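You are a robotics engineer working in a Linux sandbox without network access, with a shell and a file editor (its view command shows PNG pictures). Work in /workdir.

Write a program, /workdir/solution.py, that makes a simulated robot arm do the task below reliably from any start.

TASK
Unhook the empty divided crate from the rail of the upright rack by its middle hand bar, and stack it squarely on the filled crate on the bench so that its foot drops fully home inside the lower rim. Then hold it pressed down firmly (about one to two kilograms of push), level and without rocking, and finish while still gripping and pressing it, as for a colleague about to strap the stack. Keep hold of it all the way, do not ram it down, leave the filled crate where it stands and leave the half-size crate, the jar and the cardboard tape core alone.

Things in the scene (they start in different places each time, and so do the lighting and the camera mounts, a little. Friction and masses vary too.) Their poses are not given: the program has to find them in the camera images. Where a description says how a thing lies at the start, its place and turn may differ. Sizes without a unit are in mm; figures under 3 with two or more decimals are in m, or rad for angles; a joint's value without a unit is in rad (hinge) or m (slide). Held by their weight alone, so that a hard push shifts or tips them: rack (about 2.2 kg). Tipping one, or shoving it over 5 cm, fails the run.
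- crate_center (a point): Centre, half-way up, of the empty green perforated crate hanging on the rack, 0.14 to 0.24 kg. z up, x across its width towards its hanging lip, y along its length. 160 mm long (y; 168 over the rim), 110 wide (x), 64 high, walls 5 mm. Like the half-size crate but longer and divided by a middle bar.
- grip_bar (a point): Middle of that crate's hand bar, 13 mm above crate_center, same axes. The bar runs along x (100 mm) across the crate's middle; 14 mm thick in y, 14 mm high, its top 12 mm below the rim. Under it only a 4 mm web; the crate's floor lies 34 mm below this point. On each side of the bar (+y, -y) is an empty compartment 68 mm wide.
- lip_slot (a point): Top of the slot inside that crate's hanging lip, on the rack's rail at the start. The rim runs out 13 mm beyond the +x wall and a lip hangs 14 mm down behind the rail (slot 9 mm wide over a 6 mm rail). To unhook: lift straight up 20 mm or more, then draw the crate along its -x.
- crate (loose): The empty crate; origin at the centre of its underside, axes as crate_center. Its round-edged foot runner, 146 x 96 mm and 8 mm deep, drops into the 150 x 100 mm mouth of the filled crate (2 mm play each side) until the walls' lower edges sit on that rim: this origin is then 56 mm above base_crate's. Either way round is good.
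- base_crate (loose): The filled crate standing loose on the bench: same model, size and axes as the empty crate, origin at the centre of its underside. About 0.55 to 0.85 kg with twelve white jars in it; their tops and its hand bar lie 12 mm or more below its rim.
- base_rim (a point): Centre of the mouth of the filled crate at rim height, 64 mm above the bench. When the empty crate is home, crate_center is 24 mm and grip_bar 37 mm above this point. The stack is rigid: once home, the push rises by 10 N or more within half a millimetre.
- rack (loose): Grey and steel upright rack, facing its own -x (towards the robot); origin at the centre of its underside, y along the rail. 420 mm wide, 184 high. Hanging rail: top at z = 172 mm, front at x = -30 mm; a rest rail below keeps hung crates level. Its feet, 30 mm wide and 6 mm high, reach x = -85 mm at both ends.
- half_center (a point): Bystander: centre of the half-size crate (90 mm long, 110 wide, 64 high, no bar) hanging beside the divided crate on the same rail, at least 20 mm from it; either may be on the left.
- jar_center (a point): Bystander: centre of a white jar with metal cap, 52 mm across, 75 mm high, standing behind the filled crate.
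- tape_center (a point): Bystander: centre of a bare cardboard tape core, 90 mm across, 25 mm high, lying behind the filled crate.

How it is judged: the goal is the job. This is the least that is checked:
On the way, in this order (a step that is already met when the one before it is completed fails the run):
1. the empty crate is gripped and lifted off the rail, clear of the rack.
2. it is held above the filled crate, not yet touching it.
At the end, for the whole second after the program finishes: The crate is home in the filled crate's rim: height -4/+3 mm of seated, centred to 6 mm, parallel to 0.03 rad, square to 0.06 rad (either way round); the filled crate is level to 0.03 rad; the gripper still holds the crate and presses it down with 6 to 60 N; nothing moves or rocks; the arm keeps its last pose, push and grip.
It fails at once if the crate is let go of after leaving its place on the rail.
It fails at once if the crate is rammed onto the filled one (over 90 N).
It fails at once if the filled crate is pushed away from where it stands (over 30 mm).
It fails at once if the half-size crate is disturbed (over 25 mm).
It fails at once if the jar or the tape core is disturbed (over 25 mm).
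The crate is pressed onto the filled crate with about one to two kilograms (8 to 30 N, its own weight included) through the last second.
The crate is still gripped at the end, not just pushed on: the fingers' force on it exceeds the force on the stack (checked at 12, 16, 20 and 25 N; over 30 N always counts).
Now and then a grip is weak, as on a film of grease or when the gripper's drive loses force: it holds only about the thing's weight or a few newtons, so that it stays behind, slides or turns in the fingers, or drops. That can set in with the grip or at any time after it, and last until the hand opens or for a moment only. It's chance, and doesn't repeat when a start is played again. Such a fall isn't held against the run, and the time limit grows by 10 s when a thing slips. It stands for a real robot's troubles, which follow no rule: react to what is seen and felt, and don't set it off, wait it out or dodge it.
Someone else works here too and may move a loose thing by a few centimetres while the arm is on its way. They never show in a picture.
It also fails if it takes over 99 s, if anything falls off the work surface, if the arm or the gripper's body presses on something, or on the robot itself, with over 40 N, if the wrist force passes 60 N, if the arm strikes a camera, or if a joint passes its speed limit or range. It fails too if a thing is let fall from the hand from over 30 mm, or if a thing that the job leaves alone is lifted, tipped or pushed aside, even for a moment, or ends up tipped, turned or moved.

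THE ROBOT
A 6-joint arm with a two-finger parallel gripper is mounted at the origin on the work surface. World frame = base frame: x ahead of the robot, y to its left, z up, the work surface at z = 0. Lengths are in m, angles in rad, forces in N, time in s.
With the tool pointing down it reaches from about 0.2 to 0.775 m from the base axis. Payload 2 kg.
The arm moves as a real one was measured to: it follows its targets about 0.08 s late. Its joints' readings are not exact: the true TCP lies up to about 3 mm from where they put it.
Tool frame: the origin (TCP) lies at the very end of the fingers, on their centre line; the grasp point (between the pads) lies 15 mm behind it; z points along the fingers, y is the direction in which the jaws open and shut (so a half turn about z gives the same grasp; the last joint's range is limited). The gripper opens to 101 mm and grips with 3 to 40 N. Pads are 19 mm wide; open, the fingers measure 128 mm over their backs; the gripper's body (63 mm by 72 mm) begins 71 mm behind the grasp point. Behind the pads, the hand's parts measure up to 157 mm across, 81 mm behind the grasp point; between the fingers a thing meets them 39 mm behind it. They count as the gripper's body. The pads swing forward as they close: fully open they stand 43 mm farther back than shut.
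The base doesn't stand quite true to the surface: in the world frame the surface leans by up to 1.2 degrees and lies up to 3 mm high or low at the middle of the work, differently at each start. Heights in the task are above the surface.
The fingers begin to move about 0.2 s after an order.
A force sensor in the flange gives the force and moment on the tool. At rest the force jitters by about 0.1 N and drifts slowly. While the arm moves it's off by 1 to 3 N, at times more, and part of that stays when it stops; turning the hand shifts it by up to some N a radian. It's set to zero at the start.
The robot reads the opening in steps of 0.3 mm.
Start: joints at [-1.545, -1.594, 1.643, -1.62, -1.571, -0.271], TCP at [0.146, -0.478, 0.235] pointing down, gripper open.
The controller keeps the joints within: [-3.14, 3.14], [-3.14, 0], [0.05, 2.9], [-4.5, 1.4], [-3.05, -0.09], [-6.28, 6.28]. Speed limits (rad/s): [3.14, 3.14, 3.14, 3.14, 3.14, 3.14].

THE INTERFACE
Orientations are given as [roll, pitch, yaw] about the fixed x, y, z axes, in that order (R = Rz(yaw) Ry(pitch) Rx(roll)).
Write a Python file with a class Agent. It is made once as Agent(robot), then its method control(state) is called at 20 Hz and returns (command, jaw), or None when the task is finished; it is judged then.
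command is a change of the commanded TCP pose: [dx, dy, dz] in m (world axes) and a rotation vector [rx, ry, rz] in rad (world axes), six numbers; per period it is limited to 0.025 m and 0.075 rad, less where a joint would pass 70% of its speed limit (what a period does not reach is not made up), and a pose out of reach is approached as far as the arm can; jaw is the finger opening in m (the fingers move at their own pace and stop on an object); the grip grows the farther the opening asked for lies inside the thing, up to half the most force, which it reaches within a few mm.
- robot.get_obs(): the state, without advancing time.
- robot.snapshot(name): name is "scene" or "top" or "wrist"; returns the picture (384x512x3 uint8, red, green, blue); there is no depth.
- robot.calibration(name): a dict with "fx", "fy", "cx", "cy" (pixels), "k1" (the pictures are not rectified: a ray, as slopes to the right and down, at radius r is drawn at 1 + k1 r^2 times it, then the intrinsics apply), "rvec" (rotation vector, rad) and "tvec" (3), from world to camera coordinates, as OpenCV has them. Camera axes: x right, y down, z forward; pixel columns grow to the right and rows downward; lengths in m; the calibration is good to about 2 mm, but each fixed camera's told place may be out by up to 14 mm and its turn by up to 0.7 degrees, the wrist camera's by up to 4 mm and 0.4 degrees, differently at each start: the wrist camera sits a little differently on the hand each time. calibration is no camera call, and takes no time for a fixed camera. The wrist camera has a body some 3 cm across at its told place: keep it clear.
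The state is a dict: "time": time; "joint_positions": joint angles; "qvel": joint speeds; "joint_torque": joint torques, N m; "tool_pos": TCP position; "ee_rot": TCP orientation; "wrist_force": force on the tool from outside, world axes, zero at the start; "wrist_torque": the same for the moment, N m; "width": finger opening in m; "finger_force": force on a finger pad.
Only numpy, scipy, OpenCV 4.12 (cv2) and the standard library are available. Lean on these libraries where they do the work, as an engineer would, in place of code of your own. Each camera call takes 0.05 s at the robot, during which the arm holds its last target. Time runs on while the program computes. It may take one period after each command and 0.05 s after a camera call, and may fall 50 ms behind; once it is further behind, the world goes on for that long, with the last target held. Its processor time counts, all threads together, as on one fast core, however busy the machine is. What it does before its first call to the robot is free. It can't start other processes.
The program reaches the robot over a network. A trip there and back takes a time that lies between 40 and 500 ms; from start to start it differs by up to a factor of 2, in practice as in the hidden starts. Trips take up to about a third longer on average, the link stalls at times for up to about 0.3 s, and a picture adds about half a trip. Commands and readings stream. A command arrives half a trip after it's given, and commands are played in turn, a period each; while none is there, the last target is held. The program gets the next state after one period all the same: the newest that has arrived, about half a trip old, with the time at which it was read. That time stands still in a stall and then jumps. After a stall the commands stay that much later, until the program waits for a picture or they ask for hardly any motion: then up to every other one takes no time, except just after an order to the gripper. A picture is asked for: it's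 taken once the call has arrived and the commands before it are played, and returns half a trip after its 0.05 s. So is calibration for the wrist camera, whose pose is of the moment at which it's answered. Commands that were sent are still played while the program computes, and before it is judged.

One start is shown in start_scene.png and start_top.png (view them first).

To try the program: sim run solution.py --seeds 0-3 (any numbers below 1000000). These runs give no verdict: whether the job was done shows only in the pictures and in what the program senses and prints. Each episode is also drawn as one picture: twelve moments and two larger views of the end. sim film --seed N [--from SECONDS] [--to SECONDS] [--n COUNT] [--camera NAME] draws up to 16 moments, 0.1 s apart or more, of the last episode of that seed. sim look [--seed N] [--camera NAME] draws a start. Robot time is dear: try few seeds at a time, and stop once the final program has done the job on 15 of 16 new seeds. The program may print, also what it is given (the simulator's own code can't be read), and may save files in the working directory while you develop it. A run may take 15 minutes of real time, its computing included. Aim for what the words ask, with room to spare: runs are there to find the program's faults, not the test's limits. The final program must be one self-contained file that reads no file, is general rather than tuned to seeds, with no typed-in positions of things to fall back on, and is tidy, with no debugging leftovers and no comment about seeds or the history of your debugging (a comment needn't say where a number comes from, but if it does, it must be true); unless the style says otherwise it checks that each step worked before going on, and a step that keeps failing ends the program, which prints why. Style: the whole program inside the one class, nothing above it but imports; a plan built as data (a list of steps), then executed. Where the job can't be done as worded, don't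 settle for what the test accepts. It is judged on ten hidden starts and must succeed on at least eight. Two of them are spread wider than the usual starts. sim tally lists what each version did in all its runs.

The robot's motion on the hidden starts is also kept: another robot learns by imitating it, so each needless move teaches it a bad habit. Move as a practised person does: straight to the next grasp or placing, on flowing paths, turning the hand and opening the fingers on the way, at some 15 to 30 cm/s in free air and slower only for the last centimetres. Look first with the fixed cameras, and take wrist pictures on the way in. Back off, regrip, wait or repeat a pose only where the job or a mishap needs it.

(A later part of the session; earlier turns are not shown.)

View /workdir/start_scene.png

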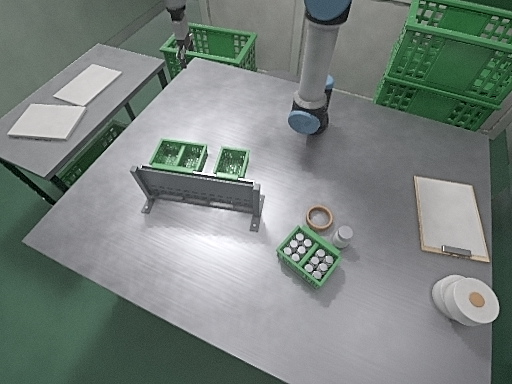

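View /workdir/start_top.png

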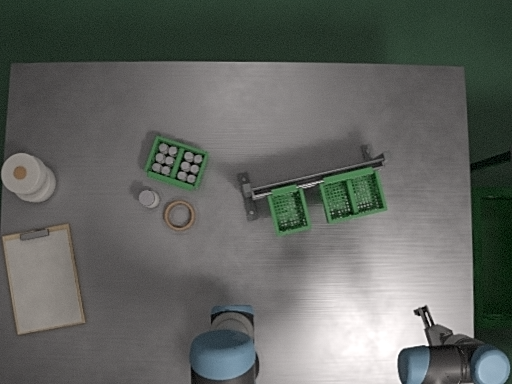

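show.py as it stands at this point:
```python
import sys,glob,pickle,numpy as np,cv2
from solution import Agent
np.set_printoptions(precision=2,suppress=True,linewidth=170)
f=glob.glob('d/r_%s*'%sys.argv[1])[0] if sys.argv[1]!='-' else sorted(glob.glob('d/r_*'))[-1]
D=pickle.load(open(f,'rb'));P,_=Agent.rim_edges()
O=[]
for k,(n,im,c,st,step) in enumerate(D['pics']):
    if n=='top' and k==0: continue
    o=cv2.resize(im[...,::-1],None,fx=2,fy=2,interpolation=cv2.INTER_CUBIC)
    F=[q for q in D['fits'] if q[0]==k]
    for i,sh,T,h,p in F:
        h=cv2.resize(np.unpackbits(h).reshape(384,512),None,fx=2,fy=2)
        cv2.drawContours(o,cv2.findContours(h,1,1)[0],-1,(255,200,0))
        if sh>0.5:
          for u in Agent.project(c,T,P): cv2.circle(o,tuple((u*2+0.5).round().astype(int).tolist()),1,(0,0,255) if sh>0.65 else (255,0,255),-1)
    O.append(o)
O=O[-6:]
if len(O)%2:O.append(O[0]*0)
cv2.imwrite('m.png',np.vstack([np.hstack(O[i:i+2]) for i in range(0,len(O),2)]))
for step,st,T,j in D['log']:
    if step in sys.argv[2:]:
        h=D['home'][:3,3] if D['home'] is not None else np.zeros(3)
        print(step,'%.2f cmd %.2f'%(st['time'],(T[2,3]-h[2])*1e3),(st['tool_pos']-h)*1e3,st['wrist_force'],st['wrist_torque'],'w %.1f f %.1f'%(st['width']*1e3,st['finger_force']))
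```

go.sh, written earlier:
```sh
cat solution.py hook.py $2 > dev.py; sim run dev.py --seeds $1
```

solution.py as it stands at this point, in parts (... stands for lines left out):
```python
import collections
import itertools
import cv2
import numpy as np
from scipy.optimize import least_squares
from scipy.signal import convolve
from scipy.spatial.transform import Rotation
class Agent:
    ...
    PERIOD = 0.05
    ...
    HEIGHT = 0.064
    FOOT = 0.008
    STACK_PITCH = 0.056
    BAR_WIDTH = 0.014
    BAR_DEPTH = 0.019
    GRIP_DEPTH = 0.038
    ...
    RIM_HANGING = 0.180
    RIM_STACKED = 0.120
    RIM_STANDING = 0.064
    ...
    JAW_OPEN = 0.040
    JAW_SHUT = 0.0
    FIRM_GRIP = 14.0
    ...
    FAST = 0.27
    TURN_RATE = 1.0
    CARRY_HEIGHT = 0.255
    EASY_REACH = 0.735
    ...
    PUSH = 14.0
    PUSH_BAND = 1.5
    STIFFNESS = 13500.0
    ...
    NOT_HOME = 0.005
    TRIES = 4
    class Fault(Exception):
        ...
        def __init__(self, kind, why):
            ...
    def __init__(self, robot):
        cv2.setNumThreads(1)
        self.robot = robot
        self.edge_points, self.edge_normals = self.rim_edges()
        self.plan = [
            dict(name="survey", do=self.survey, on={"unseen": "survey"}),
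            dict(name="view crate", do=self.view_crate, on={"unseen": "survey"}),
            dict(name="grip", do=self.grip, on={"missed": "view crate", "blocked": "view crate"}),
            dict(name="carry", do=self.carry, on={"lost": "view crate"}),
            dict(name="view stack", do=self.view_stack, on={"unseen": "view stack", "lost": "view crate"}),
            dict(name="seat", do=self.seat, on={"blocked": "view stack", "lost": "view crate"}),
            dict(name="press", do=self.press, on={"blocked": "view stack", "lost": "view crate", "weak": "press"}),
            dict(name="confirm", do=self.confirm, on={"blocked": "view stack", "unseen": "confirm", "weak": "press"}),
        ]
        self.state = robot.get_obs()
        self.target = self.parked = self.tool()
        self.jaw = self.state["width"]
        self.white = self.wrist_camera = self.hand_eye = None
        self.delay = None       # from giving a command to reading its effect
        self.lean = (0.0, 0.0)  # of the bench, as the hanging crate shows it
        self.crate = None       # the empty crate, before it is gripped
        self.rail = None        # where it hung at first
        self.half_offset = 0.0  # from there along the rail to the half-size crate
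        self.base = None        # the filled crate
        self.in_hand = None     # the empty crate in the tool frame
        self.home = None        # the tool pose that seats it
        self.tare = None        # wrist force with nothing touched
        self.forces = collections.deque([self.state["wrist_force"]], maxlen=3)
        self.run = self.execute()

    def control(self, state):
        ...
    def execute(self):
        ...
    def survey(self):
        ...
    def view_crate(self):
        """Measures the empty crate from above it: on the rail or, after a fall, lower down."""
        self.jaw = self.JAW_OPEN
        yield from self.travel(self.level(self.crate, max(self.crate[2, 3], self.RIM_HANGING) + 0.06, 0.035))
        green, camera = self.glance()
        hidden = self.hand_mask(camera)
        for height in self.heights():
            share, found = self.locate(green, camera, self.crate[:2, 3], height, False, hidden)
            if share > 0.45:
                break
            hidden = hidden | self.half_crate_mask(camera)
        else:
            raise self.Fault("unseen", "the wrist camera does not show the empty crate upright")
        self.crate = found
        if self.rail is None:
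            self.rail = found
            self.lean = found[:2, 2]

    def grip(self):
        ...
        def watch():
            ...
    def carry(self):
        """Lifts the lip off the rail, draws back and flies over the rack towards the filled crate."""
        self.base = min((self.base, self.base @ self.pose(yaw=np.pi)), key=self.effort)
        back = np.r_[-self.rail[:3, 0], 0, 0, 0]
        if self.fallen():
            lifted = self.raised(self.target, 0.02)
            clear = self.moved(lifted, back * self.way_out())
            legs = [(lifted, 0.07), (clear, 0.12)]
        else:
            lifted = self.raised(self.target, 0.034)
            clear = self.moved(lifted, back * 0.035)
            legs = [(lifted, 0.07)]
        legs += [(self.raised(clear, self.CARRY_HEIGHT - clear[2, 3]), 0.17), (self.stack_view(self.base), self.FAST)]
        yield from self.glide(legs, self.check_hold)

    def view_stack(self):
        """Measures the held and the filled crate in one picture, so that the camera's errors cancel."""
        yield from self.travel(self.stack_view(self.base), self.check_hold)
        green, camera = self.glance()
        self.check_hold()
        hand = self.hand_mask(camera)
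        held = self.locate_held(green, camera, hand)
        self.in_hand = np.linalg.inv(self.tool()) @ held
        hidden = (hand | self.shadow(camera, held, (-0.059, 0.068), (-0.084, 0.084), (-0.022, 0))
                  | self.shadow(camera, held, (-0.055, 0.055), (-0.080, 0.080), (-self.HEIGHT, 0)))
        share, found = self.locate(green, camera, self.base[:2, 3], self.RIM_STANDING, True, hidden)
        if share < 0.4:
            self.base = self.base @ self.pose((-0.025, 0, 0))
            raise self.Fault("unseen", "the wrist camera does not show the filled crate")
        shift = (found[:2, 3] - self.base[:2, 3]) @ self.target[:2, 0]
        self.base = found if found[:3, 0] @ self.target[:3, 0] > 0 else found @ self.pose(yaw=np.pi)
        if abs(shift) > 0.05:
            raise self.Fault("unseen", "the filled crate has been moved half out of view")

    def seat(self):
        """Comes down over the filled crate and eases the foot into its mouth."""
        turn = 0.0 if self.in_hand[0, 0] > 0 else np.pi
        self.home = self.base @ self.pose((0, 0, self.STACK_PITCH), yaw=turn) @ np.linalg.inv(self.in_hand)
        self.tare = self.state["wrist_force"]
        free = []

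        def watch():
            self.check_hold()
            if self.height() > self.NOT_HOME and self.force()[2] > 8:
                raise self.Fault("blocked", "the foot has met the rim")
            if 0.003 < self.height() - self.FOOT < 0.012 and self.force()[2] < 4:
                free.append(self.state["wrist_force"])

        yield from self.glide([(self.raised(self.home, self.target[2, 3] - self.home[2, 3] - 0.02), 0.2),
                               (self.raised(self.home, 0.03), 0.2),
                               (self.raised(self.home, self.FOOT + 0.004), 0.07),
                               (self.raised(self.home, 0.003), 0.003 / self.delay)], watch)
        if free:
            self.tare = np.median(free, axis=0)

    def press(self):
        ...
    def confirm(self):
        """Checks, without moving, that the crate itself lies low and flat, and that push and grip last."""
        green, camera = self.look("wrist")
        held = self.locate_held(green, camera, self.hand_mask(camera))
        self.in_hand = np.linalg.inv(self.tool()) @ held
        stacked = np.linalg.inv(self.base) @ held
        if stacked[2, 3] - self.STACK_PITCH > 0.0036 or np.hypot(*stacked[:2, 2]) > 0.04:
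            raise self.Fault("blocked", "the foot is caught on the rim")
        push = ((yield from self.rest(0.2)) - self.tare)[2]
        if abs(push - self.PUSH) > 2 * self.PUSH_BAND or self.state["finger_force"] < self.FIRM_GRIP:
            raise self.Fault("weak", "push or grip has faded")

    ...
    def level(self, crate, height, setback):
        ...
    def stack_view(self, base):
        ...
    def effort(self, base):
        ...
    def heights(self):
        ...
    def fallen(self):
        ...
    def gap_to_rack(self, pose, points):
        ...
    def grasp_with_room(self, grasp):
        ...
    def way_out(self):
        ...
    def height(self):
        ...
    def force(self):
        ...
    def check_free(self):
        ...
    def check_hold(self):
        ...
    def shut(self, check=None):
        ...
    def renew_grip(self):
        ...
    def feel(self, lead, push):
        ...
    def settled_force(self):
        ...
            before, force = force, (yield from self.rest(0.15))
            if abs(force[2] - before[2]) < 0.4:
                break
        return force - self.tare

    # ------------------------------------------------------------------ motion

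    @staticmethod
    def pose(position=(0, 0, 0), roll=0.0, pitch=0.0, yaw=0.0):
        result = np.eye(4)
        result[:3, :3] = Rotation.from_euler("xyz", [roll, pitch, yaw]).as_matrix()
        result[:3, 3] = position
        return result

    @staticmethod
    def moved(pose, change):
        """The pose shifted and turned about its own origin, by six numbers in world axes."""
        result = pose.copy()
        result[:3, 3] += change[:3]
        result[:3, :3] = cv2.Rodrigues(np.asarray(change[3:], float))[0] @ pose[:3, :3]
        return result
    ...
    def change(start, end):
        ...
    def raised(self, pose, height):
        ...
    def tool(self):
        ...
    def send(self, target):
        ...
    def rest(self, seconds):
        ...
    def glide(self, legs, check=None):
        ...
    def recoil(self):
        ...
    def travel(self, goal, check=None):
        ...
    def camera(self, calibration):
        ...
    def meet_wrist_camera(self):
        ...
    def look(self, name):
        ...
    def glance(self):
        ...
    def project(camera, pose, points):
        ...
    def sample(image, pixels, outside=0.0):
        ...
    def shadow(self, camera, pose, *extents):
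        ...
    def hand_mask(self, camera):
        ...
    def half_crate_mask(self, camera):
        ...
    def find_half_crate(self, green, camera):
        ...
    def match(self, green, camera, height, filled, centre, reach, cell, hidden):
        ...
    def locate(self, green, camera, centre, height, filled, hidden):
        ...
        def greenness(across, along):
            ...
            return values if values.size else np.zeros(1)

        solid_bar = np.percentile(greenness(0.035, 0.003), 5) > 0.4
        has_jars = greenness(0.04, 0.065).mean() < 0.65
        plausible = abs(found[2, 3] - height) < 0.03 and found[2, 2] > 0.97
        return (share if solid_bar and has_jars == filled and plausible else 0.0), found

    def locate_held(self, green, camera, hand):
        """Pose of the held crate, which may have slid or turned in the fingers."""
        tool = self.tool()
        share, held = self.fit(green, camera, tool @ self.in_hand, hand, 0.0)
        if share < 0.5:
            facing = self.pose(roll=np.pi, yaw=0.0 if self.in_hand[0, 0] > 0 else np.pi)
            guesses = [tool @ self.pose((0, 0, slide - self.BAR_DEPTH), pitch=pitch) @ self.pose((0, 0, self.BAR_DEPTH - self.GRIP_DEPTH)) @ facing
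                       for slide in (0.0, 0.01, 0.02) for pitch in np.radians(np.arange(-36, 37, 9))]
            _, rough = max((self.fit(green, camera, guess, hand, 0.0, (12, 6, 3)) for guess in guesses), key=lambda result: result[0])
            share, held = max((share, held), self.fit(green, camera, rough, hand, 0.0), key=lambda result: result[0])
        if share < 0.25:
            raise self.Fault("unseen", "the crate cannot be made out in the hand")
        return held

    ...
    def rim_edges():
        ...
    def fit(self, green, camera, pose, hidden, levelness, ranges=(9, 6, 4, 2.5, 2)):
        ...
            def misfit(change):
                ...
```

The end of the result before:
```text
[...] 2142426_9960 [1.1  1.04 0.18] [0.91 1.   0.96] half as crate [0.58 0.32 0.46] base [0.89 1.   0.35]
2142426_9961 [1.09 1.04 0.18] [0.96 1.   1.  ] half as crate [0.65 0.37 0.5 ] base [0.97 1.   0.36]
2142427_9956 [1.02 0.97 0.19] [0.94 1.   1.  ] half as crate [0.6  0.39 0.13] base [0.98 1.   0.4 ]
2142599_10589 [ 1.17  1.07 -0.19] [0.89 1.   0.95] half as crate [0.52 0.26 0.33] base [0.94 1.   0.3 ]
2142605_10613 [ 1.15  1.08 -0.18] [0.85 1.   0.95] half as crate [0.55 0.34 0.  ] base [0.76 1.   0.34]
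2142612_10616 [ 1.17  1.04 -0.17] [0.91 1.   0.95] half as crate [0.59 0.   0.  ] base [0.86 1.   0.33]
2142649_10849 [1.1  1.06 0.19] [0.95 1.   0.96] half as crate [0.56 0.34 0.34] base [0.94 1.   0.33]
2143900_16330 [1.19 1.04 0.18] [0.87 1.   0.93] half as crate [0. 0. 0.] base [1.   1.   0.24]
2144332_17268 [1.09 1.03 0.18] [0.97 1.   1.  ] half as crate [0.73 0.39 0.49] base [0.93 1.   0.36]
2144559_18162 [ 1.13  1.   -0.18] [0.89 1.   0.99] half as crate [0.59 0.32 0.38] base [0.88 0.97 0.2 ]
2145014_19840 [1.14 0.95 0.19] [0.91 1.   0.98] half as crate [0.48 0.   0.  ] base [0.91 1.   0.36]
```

```bash
cd /workdir; python3 - <<'E'
s=open('solution.py').read()
def rep(a,b):
    global s
    assert a in s,a
    s=s.replace(a,b)
rep("""        hidden = self.hand_mask(camera)
        for height""","""        hidden = self.hand_mask(camera) | self.half_crate_mask(camera)
        for height""")
rep("""            if share > 0.45:
                break
            hidden = hidden | self.half_crate_mask(camera)
""","""            if share > 0.6:
                break
""")
rep("if share < 0.4:","if share < 0.5:")
rep("if share < 0.5:\n            facing","if share < 0.6:\n            facing")
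rep("if share < 0.25:","if share < 0.35:")
open('solution.py','w').write(s)
E
cat > t.sh <<'E'
(echo "MODE=$2"; cat x_inj.py) > x.py; echo "== $2"; sh go.sh $1 x.py | grep -v -e printed: -e 'end F' -e ' run$'
E
sh t.sh 16 "('drop',20)"; sh t.sh 7 "('drop',55)"; sh t.sh 18 "('drop',34)"
```

```text
== ('drop',20)
seed 16: ran (38.59 s, 1.3 s of it while the program computed)
  peaks (forces smoothed over 0.04 s; joint_speed as a share of its limit): {'wrist_N': 15.93, 'joint_speed': 0.31}
      survey 0.0-0.2 ([472.0, -316.0, 180.0, 0.0, 0.0, 6.0], [532.0, 228.0, 64.0, 0.0, 0.0, 86.0], 0.42)
      view crate 0.2-3.6 [474.15, -312.53, 185.34, -0.65, 0.48, 2.95]
      grip 3.6-5.9 (0.013348, 18.1)
    'carry' at 8.1 s: the crate has slipped out of the fingers
    'view crate' at 10.1 s: the wrist camera does not show the empty crate upright
      survey 10.1-12.4 ([472.0, -320.0, 64.0, 0.0, 0.0, 2.0], [532.0, 228.0, 64.0, 0.0, 0.0, 86.0], 0.42)
      view crate 12.4-15.8 [474.48, -311.7, 73.04, -1.25, 0.92, -1.26]
      grip 15.8-22.5 (0.013348, 17.6)
      carry 22.5-27.1 
      view stack 27.1-27.9 ([-18.38, -0.85, -18.45, -178.41, 0.78, 179.74], [540.33, 238.6, 68.97, -0.38, -0.67, -95.22])
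      seat 27.9-31.3 
      press 31.3-34.8 ('dz', 0.11, 'F', [-2.5, -1.2, 13.8], 'M', [-0.34, 1.03, 0.03], 0.011928000000000001, 22.6)
      confirm 34.8-35.7 
    The crate is home and pressed down.
      shares [0.79, 0.46, 0.0, 0.0, 0.58, 0.36, 0.0, 0.3, 0.21, 0.24, 0.61, 0.33, 0.0, 0.42] 2146610_21362
      end in hand 0.93 [-18.21, -0.77, -18.8, -177.96, 0.94, 179.72] rel base [0.13, 0.24, 56.46, 0.33, -0.18, -179.98]
seed 16 drawn, picture: /workdir/pics/film_23_16.png
== ('drop',55)
seed 7: ran (26.77 s, 0.42 s of it while the program computed)
  peaks (forces smoothed over 0.04 s; joint_speed as a share of its limit): {'wrist_N': 11.67, 'joint_speed': 0.34}
      survey 0.0-0.1 ([436.0, -404.0, 180.0, 0.0, 0.0, -2.0], [560.0, 352.0, 64.0, 0.0, 0.0, -90.0], 0.35)
      view crate 0.1-3.0 [426.38, -407.45, 173.24, 0.56, -0.46, -3.36]
      grip 3.0-5.1 (0.013348, 18.1)
    'carry' at 8.9 s: the crate has slipped out of the fingers
      view crate 8.9-10.5 [523.12, 82.17, 68.24, 0.61, 0.07, -58.06]
      grip 10.5-14.5 (0.013348, 17.8)
      carry 14.5-17.8 
      view stack 17.8-18.4 ([-0.13, -1.77, -40.11, 178.79, -1.26, -0.41], [563.18, 356.11, 75.66, 0.52, 0.54, -88.73])
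      seat 18.4-21.2 
      press 21.2-23.6 ('dz', 0.58, 'F', [-1.7, -2.8, 12.8], 'M', [-0.67, 0.77, 0.08], 0.013348, 19.5)
      confirm 23.6-24.3 
    The crate is home and pressed down.
      shares [0.95, 0.66, 0.52, 0.48, 0.86, 0.59, 0.89, 0.96, 0.7, 0.84] 2147080_22260
      end in hand 0.84 [0.2, -1.81, -40.04, 178.32, -1.95, -0.6] rel base [0.43, 0.44, 56.52, -0.36, 0.71, 0.2]
seed 7 drawn, picture: /workdir/pics/film_24_7.png
== ('drop',34)
seed 18: ran (20.1 s, 0.91 s of it while the program computed)
  peaks (forces smoothed over 0.04 s; joint_speed as a share of its limit): {'wrist_N': 5.72, 'joint_speed': 0.26}
      survey 0.0-0.2 ([512.0, -12.0, 180.0, 0.0, 0.0, -6.0], [596.0, 244.0, 64.0, 0.0, 0.0, 22.0], 0.38)
      view crate 0.2-4.1 [498.69, -21.36, 182.5, 0.18, -1.03, -7.02]
      grip 4.1-6.2 (0.013348, 17.4)
      carry 6.2-8.5 
    'view stack' at 9.2 s: the crate has slipped out of the fingers
    'view crate' at 10.7 s: the wrist camera does not show the empty crate upright
    'survey' at 14.3 s: the top camera does not show both crates
    'survey' at 15.1 s: the top camera does not show both crates
    'survey' at 15.9 s: the top camera does not show both crates
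    Giving up at 'survey': the top camera does not show both crates
      shares [0.93, 0.63, 0.5, 0.5, 0.97, 0.67, 0.22, 0.19] 2147331_23063
      end in hand 0.0 [0.0, -0.0, -38.0, -180.0, 0.0, 0.0] rel base [-687.53, -501.06, 208.99, -0.0, -0.0, -95.0]
seed 18 drawn, picture: /workdir/pics/film_25_18.png
```

```bash
cd /workdir; python3 show.py 2146610_21362 grip carry| awk 'NR>150 && NR<250 && NR%4==0'; python3 - <<'E'
import pickle,cv2,numpy as np
O=[]
for t,ks in(('2146610_21362',(2,3,4,5)),('2147331_23063',(2,3,4,-1))):
    D=pickle.load(open(f'd/r_{t}.pkl','rb'));O+=[np.hstack([D['pics'][k][1][...,::-1] for k in ks])]
    print([(q[0],round(q[1],2),(q[2][:3,3]*1e3).round().tolist()) for q in D['fits']][:20])
cv2.imwrite('m.png',np.vstack(O))
E
```

View /workdir/m.png

```text
grip 19.14 cmd 146.54 [ -72.33 -534.85  144.9 ] [-2.4   5.41 -0.38] [0.24 0.1  0.13] w 40.0 f 0.0
grip 19.34 cmd 133.72 [ -69.94 -534.29  145.87] [-2.97  4.51 -0.06] [0.23 0.08 0.14] w 40.0 f 0.0
grip 19.54 cmd 110.22 [ -67.55 -533.72  146.84] [-2.71  4.09 -0.05] [0.22 0.08 0.15] w 40.0 f 0.0
grip 19.74 cmd 86.22 [ -65.4  -533.26  145.04] [-3.25  3.61  0.97] [0.22 0.09 0.14] w 40.0 f 0.0
grip 19.94 cmd 62.22 [ -64.59 -533.12  129.05] [-3.33  3.34  0.72] [0.21 0.09 0.13] w 40.0 f 0.0
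grip 20.14 cmd 38.22 [ -64.62 -533.06  105.25] [-2.81  3.91  0.98] [0.24 0.08 0.13] w 40.0 f 0.0
grip 20.34 cmd 14.22 [ -64.62 -533.06   81.24] [-2.48  3.55  1.75] [0.21 0.08 0.13] w 40.0 f 0.0
grip 20.54 cmd -9.41 [ -64.62 -533.06   57.25] [-2.88  3.87  0.75] [0.21 0.09 0.12] w 40.0 f 0.0
grip 20.74 cmd -26.47 [ -64.62 -533.06   33.24] [-3.22  3.81  0.4 ] [0.22 0.12 0.16] w 40.0 f 0.0
grip 20.94 cmd -36.86 [ -64.62 -533.05    9.19] [-2.99  3.44 -0.17] [0.22 0.09 0.13] w 40.0 f 0.0
grip 21.14 cmd -46.86 [ -64.68 -533.01  -13.65] [-3.2   3.81  0.14] [0.19 0.11 0.13] w 40.0 f 0.0
grip 21.34 cmd -56.86 [ -64.7  -532.98  -28.79] [-2.78  3.07  0.42] [0.19 0.1  0.13] w 40.0 f 0.0
grip 21.54 cmd -66.59 [ -64.65 -533.03  -38.95] [-3.66  2.98  0.17] [0.19 0.09 0.13] w 40.0 f 0.0
grip 21.74 cmd -71.63 [ -64.64 -533.03  -48.94] [-3.11  3.63  0.47] [0.21 0.12 0.13] w 40.0 f 0.0
grip 21.94 cmd -71.91 [ -64.64 -533.04  -58.93] [-3.38  3.46  0.71] [0.2  0.11 0.14] w 40.0 f 0.0
grip 22.14 cmd -71.91 [ -64.66 -533.03  -68.11] [-2.86  4.05  0.56] [0.21 0.08 0.14] w 40.0 f 0.0
grip 22.34 cmd -71.91 [ -64.69 -532.99  -71.81] [-3.03  3.63  0.07] [0.2  0.11 0.13] w 32.9 f 0.0
carry 22.54 cmd -71.85 [ -64.58 -533.11  -71.79] [-3.09  3.19  0.84] [0.2  0.11 0.12] w 13.3 f 17.6
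carry 22.74 cmd -67.27 [ -64.62 -533.07  -71.86] [-3.08  3.47  0.29] [0.14 0.05 0.14] w 13.9 f 5.5
carry 22.94 cmd -55.94 [ -64.63 -533.06  -71.88] [-3.04  3.4   0.19] [0.19 0.09 0.12] w 13.9 f 3.9
carry 23.14 cmd -51.70 [ -64.7  -533.    -71.53] [-3.1   3.69 -0.63] [0.18 0.12 0.13] w 13.9 f 3.8
carry 23.34 cmd -42.27 [ -64.83 -532.96  -65.04] [-2.87  3.24 -1.08] [0.3  0.09 0.12] w 13.9 f 3.5
carry 23.54 cmd -12.32 [ -69.85 -533.25  -54.57] [-2.33  2.87  0.14] [ 0.29 -0.06  0.12] w 13.6 f 3.4
carry 23.74 cmd 21.68 [ -88.87 -534.2   -51.06] [-3.49  3.75 -1.87] [0.23 0.16 0.14] w 11.9 f 21.0
carry 23.94 cmd 55.68 [-103.14 -534.77  -37.18] [-3.78  3.92 -2.92] [0.2  0.23 0.13] w 11.9 f 21.0
[(1, np.float64(0.79), [474.0, -313.0, 185.0]), (1, np.float64(0.46), [483.0, -312.0, 185.0]), (2, 0.0, [456.0, -224.0, 153.0]), (2, 0.0, [469.0, -174.0, 24.0]), (2, np.float64(0.58), [474.0, -313.0, 72.0]), (2, np.float64(0.36), [474.0, -314.0, 69.0]), (2, 0.0, [515.0, -94.0, 86.0]), (2, np.float64(0.3), [487.0, -83.0, 24.0]), (4, np.float64(0.21), [444.0, -311.0, 178.0]), (4, np.float64(0.24), [445.0, -315.0, 158.0]), (4, np.float64(0.61), [474.0, -312.0, 73.0]), (4, np.float64(0.33), [472.0, -313.0, 68.0]), (5, 0.0, [538.0, 313.0, 293.0]), (5, np.float64(0.42), [539.0, 310.0, 272.0]), (5, np.float64(0.41), [540.0, 310.0, 272.0]), (5, np.float64(0.42), [540.0, 310.0, 272.0]), (5, np.float64(0.4), [540.0, 310.0, 272.0]), (5, np.float64(0.49), [538.0, 318.0, 291.0]), (5, np.float64(0.34), [536.0, 316.0, 306.0]), (5, np.float64(0.87), [541.0, 331.0, 274.0])]
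[(1, np.float64(0.93), [499.0, -21.0, 182.0]), (1, np.float64(0.63), [508.0, -22.0, 182.0]), (3, np.float64(0.5), [617.0, 258.0, 185.0]), (3, np.float64(0.5), [621.0, 249.0, 184.0]), (3, np.float64(0.97), [589.0, 236.0, 72.0]), (3, np.float64(0.67), [598.0, 239.0, 73.0]), (3, np.float64(0.22), [392.0, 209.0, 105.0]), (3, np.float64(0.19), [401.0, 210.0, 105.0]), (8, 0.0, [146.0, -478.0, 273.0])]
```

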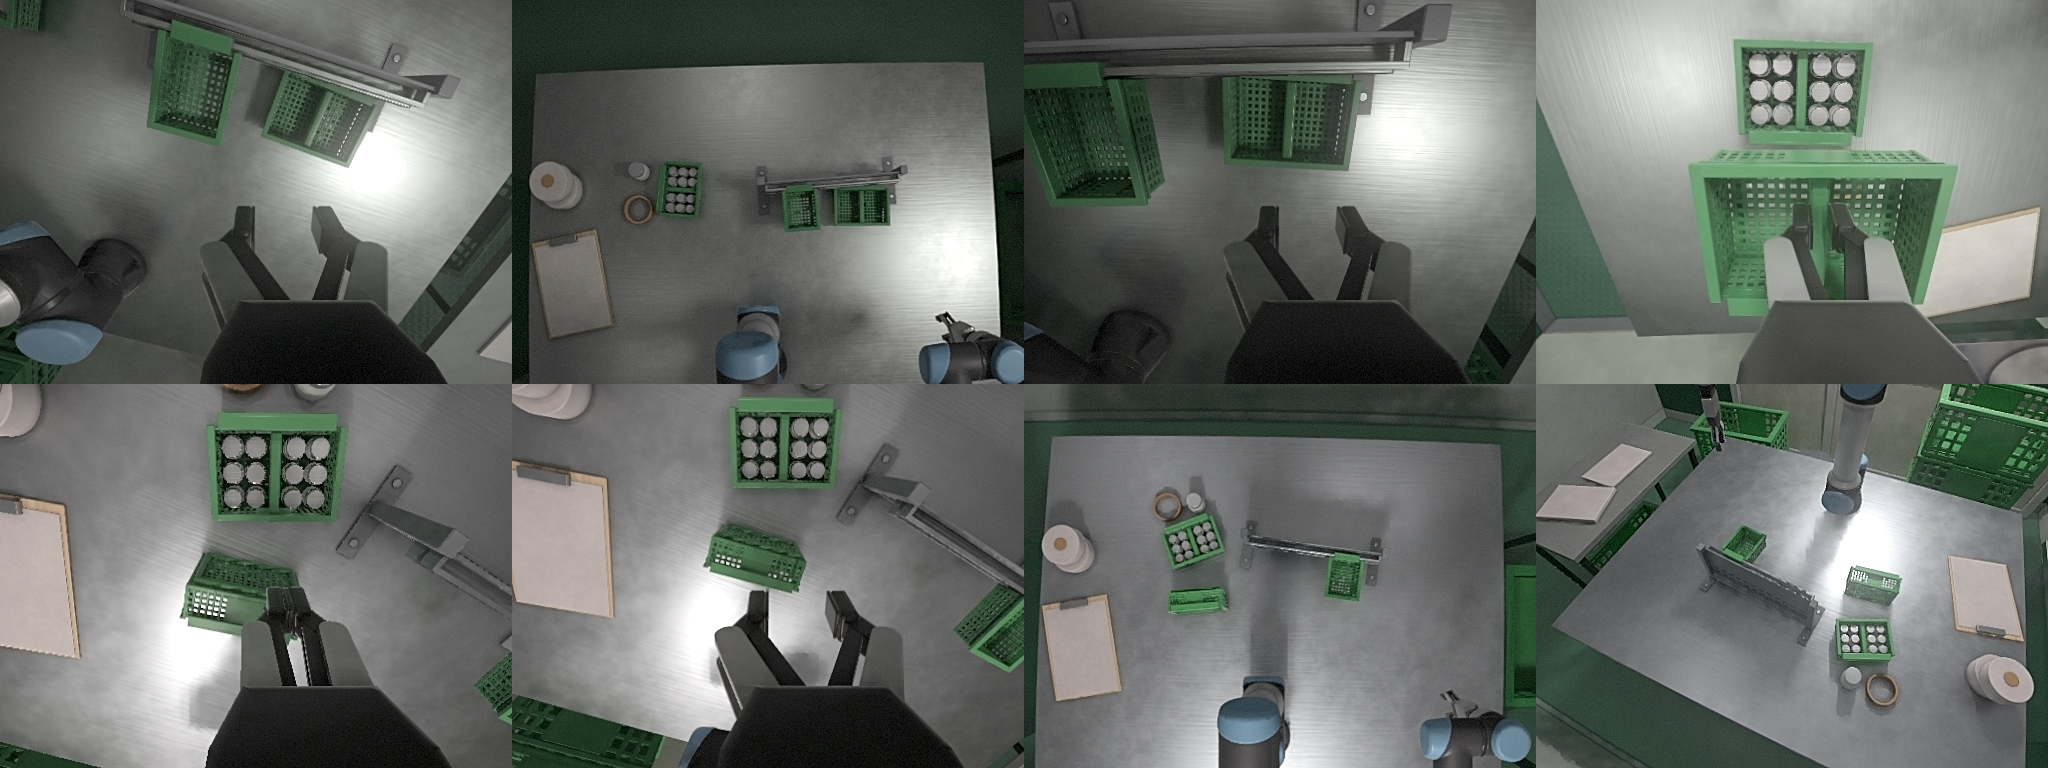

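```bash
cd /workdir; python3 - <<'E'
s=open('solution.py').read()
def rep(a,b):
    global s
    assert a in s,a
    s=s.replace(a,b)
rep("            if share > 0.6:\n                break","            if share > (0.6 if height == self.RIM_HANGING else 0.5):\n                break")
rep("self.raised(self.target, 0.034)","self.raised(self.target, 0.038)")
rep("legs = [(lifted, 0.07)]","legs = [(lifted, 0.08)]")
rep("""        self.home = self.base @ self.pose((0, 0, self.STACK_PITCH), yaw=turn) @ np.linalg.inv(self.in_hand)
""","""        self.seated = self.base @ self.pose((0, 0, self.STACK_PITCH), yaw=turn)
        self.home = self.seated @ np.linalg.inv(self.in_hand)
""")
rep("        self.home = None        # the tool pose that seats it\n","        self.seated = None      # its pose when home\n        self.home = None        # the tool pose that puts it there\n")
rep("""        held = self.locate_held(green, camera, self.hand_mask(camera))
        self.in_hand = np.linalg.inv(self.tool()) @ held
        stacked = np.linalg.inv(self.base) @ held
        if stacked[2, 3] - self.STACK_PITCH > 0.0036 or np.hypot(*stacked[:2, 2]) > 0.04:
""","""        held = self.locate_held(green, camera, self.seated, self.hand_mask(camera))
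        error = np.linalg.inv(self.seated) @ held
        if error[2, 3] > 0.0036 or np.hypot(*error[:2, 2]) > 0.04:
""")
rep("""        held = self.locate_held(green, camera, hand)
        self.in_hand = np.linalg.inv(self.tool()) @ held
""","""        held = self.locate_held(green, camera, self.tool() @ self.in_hand, hand)
""")
a=s.index("    def locate_held");b=s.index("    @staticmethod\n    def rim_edges")
s=s[:a]+'''    def locate_held(self, green, camera, expected, hand):
        """Pose of the held crate, which may have slid or turned in the fingers. Updates in_hand."""
        tool = self.tool()
        share, held = self.fit(green, camera, expected, hand, 0.0)
        if share < 0.65:
            about_bar = self.pose((0, 0, -self.BAR_DEPTH), roll=np.pi, yaw=0.0 if self.in_hand[0, 0] > 0 else np.pi)
            guesses = [tool @ self.pose((0, 0, -behind_tips), pitch=pitch) @ about_bar
                       for behind_tips in (0.0, 0.01, 0.02, 0.03) for pitch in np.radians(np.arange(-36, 37, 9))]
            _, rough = max((self.fit(green, camera, guess, hand, 0.0, (12, 6, 3)) for guess in guesses),
                           key=lambda result: result[0])
            share, held = max((share, held), self.fit(green, camera, rough, hand, 0.0), key=lambda result: result[0])
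        if share < 0.35:
            raise self.Fault("unseen", "the crate cannot be made out in the hand")
        self.in_hand = np.linalg.inv(tool) @ held
        return held

'''+s[b:]
open('solution.py','w').write(s)
E
sh t.sh 19 "('weak',0.0143)"; python3 show.py - press | awk 'NR%8==0'; sh t.sh 21 "('off',(0.002,0.0045,0))"
```

```text
== ('weak',0.0143)
seed 19: ran (26.55 s, 0.25 s of it while the program computed)
  peaks (forces smoothed over 0.04 s; joint_speed as a share of its limit): {'wrist_N': 11.32, 'joint_speed': 0.25}
      survey 0.0-0.1 ([448.0, -32.0, 180.0, 0.0, 0.0, 14.0], [692.0, 208.0, 64.0, 0.0, 0.0, 66.0], 0.35)
      view crate 0.1-3.6 [430.15, -45.23, 176.19, 0.37, -0.83, 13.51]
      grip 3.6-5.7 (0.013348, 17.4)
      carry 5.7-8.3 
      view stack 8.3-8.9 ([-0.79, -1.7, -37.83, 179.78, 0.26, -0.01], [684.65, 191.28, 71.4, -0.39, -0.87, 63.6])
      seat 8.9-11.7 
      press 11.7-23.4 ('dz', -16.72, 'F', [-2.3, -1.2, 13.4], 'M', [-0.07, 0.49, 0.03], 0.013348, 19.8)
      confirm 23.4-24.1 
    The crate is home and pressed down.
      shares [0.89, 0.6, 0.87, 0.8, 0.62, 0.76] 2147896_24227
      end in hand 0.78 [-1.12, -1.89, -54.6, 179.53, 0.95, -0.0] rel base [-0.38, -0.08, 56.04, -0.38, -0.76, -0.01]
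seed 19 drawn, picture: /workdir/pics/film_26_19.png
press 12.00 cmd 1.97 [-0.01 -0.    2.97] [-1.14 -0.97  0.38] [-0. -0. -0.] w 14.2 f 0.0
press 12.40 cmd 0.94 [-0.   -0.    2.01] [-0.75 -0.82 -0.06] [ 0.   -0.01 -0.01] w 14.2 f 0.0
press 12.80 cmd -0.09 [ 0.   -0.    0.99] [-1.21 -0.94 -0.24] [-0.02 -0.   -0.  ] w 14.2 f 0.0
press 13.20 cmd -1.11 [-0.   -0.   -0.04] [-0.82 -0.59  0.11] [-0.02  0.01  0.01] w 14.2 f 0.0
press 13.60 cmd -2.14 [ 0.   -0.   -1.08] [-1.57 -0.78 -0.37] [-0.    0.01 -0.01] w 14.2 f 0.0
press 14.00 cmd -3.17 [ 0.  -0.  -2.1] [-1.26 -0.89 -0.05] [-0.01 -0.01 -0.01] w 14.2 f 0.0
press 14.40 cmd -4.20 [-0.   -0.   -3.14] [-1.13 -0.8   0.5 ] [ 0.    0.01 -0.02] w 14.2 f 0.0
press 14.80 cmd -5.23 [ 0.   -0.   -4.15] [-1.62 -1.24 -0.19] [-0.01 -0.   -0.02] w 14.2 f 0.0
press 15.20 cmd -6.26 [ 0.   -0.   -5.18] [-1.08 -0.83 -0.31] [-0.01 -0.01  0.01] w 14.2 f 0.0
press 15.60 cmd -7.29 [-0.01 -0.   -6.22] [-0.85 -1.34 -0.28] [-0.02 -0.01  0.01] w 14.2 f 0.0
press 16.00 cmd -8.31 [-0.   -0.   -7.25] [-1.12 -0.66 -0.35] [ 0.01  0.   -0.01] w 14.2 f 0.0
press 16.40 cmd -9.34 [ 0.   -0.   -8.27] [-1.58 -0.63  0.25] [-0.01  0.   -0.01] w 14.2 f 0.0
press 16.80 cmd -10.37 [-0.  -0.  -9.3] [-1.62 -0.43  0.03] [-0.01  0.01  0.  ] w 14.2 f 0.0
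press 17.20 cmd -11.40 [  0.    -0.   -10.32] [-0.91 -0.74  0.07] [-0.01  0.01 -0.01] w 14.2 f 0.0
press 17.60 cmd -12.43 [  0.    -0.   -11.35] [-1.53 -1.02 -0.39] [-0.   -0.   -0.02] w 14.2 f 0.0
press 18.00 cmd -13.46 [ -0.    -0.   -12.39] [-1.41 -1.12 -0.2 ] [-0.01  0.01  0.01] w 14.2 f 0.0
press 18.40 cmd -14.49 [ -0.    -0.   -13.42] [-1.18 -1.05 -0.24] [-0.02  0.    0.  ] w 14.2 f 0.0
press 18.80 cmd -15.51 [ -0.    -0.   -14.45] [-1.27 -0.9  -0.2 ] [-0.01  0.01  0.  ] w 14.2 f 0.0
press 19.20 cmd -16.54 [  0.    -0.   -15.47] [-0.97 -0.92 -0.1 ] [-0. -0. -0.] w 14.2 f 0.0
press 19.60 cmd -17.44 [  0.09   0.   -16.26] [-2.39 -0.55  3.35] [-0.1   0.35 -0.02] w 14.2 f 1.7
press 20.00 cmd -17.44 [  0.31   0.   -16.47] [-4.67 -1.66  9.72] [-0.23  0.99 -0.03] w 14.2 f 4.7
press 20.40 cmd -17.58 [  0.31   0.01 -16.47] [-4.56 -1.43  9.32] [-0.24  0.95 -0.02] w 14.2 f 4.7
press 20.80 cmd -17.58 [  0.3   -0.01 -16.51] [-4.57 -1.4  10.12] [-0.23  0.93 -0.  ] w 14.2 f 5.0
press 21.20 cmd -17.58 [  0.3   -0.01 -16.51] [-4.43 -1.45 10.47] [-0.24  0.94 -0.02] w 14.2 f 5.0
press 21.60 cmd -17.58 [  0.42   0.01 -16.64] [-1.3  -1.12  8.89] [ 0.08 -0.18  0.04] w 13.3 f 19.6
press 22.00 cmd -17.58 [  0.44   0.02 -16.64] [-2.   -1.46  7.19] [-0.01  0.05  0.02] w 13.3 f 18.8
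press 22.40 cmd -17.90 [  0.45   0.02 -16.64] [-2.13 -1.42  7.09] [0.01 0.05 0.03] w 13.3 f 18.8
press 22.80 cmd -17.90 [  0.48   0.   -16.7 ] [-3.39 -1.75  9.74] [-0.07  0.46  0.02] w 13.3 f 19.6
press 23.20 cmd -18.03 [  0.48  -0.   -16.71] [-3.35 -1.79 10.45] [-0.07  0.48  0.04] w 13.3 f 19.7
== ('off',(0.002,0.0045,0))
seed 21: ran (19.65 s, 0.28 s of it while the program computed)
  peaks (forces smoothed over 0.04 s; joint_speed as a share of its limit): {'wrist_N': 12.35, 'joint_speed': 0.25}
      survey 0.0-0.2 ([520.0, 164.0, 180.0, 0.0, 0.0, -26.0], [620.0, -136.0, 64.0, 0.0, 0.0, -58.0], 0.4)
      view crate 0.2-4.8 [502.71, 148.52, 178.89, -1.11, 0.31, -26.12]
      grip 4.8-7.0 (0.013348, 17.6)
      carry 7.0-9.3 
      view stack 9.3-10.1 ([-0.51, -0.04, -37.8, 179.22, -0.32, -0.24], [610.69, -149.01, 68.96, -1.08, -0.34, -56.54])
      seat 10.1-13.2 
      press 13.2-16.1 ('dz', 3.07, 'F', [-3.8, 0.1, 13.0], 'M', [0.33, 1.03, 0.01], 0.013348, 20.6)
      confirm 16.1-16.9 
    The crate is home and pressed down.
      shares [0.97, 0.65, 0.87, 0.94, 0.59, 0.87] 2148173_25099
      end in hand 0.88 [-0.46, 0.36, -37.98, -179.55, -1.02, -0.29] rel base [0.32, -0.55, 59.23, 1.28, 0.6, 0.06]
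seed 21 drawn, picture: /workdir/pics/film_27_21.png
```

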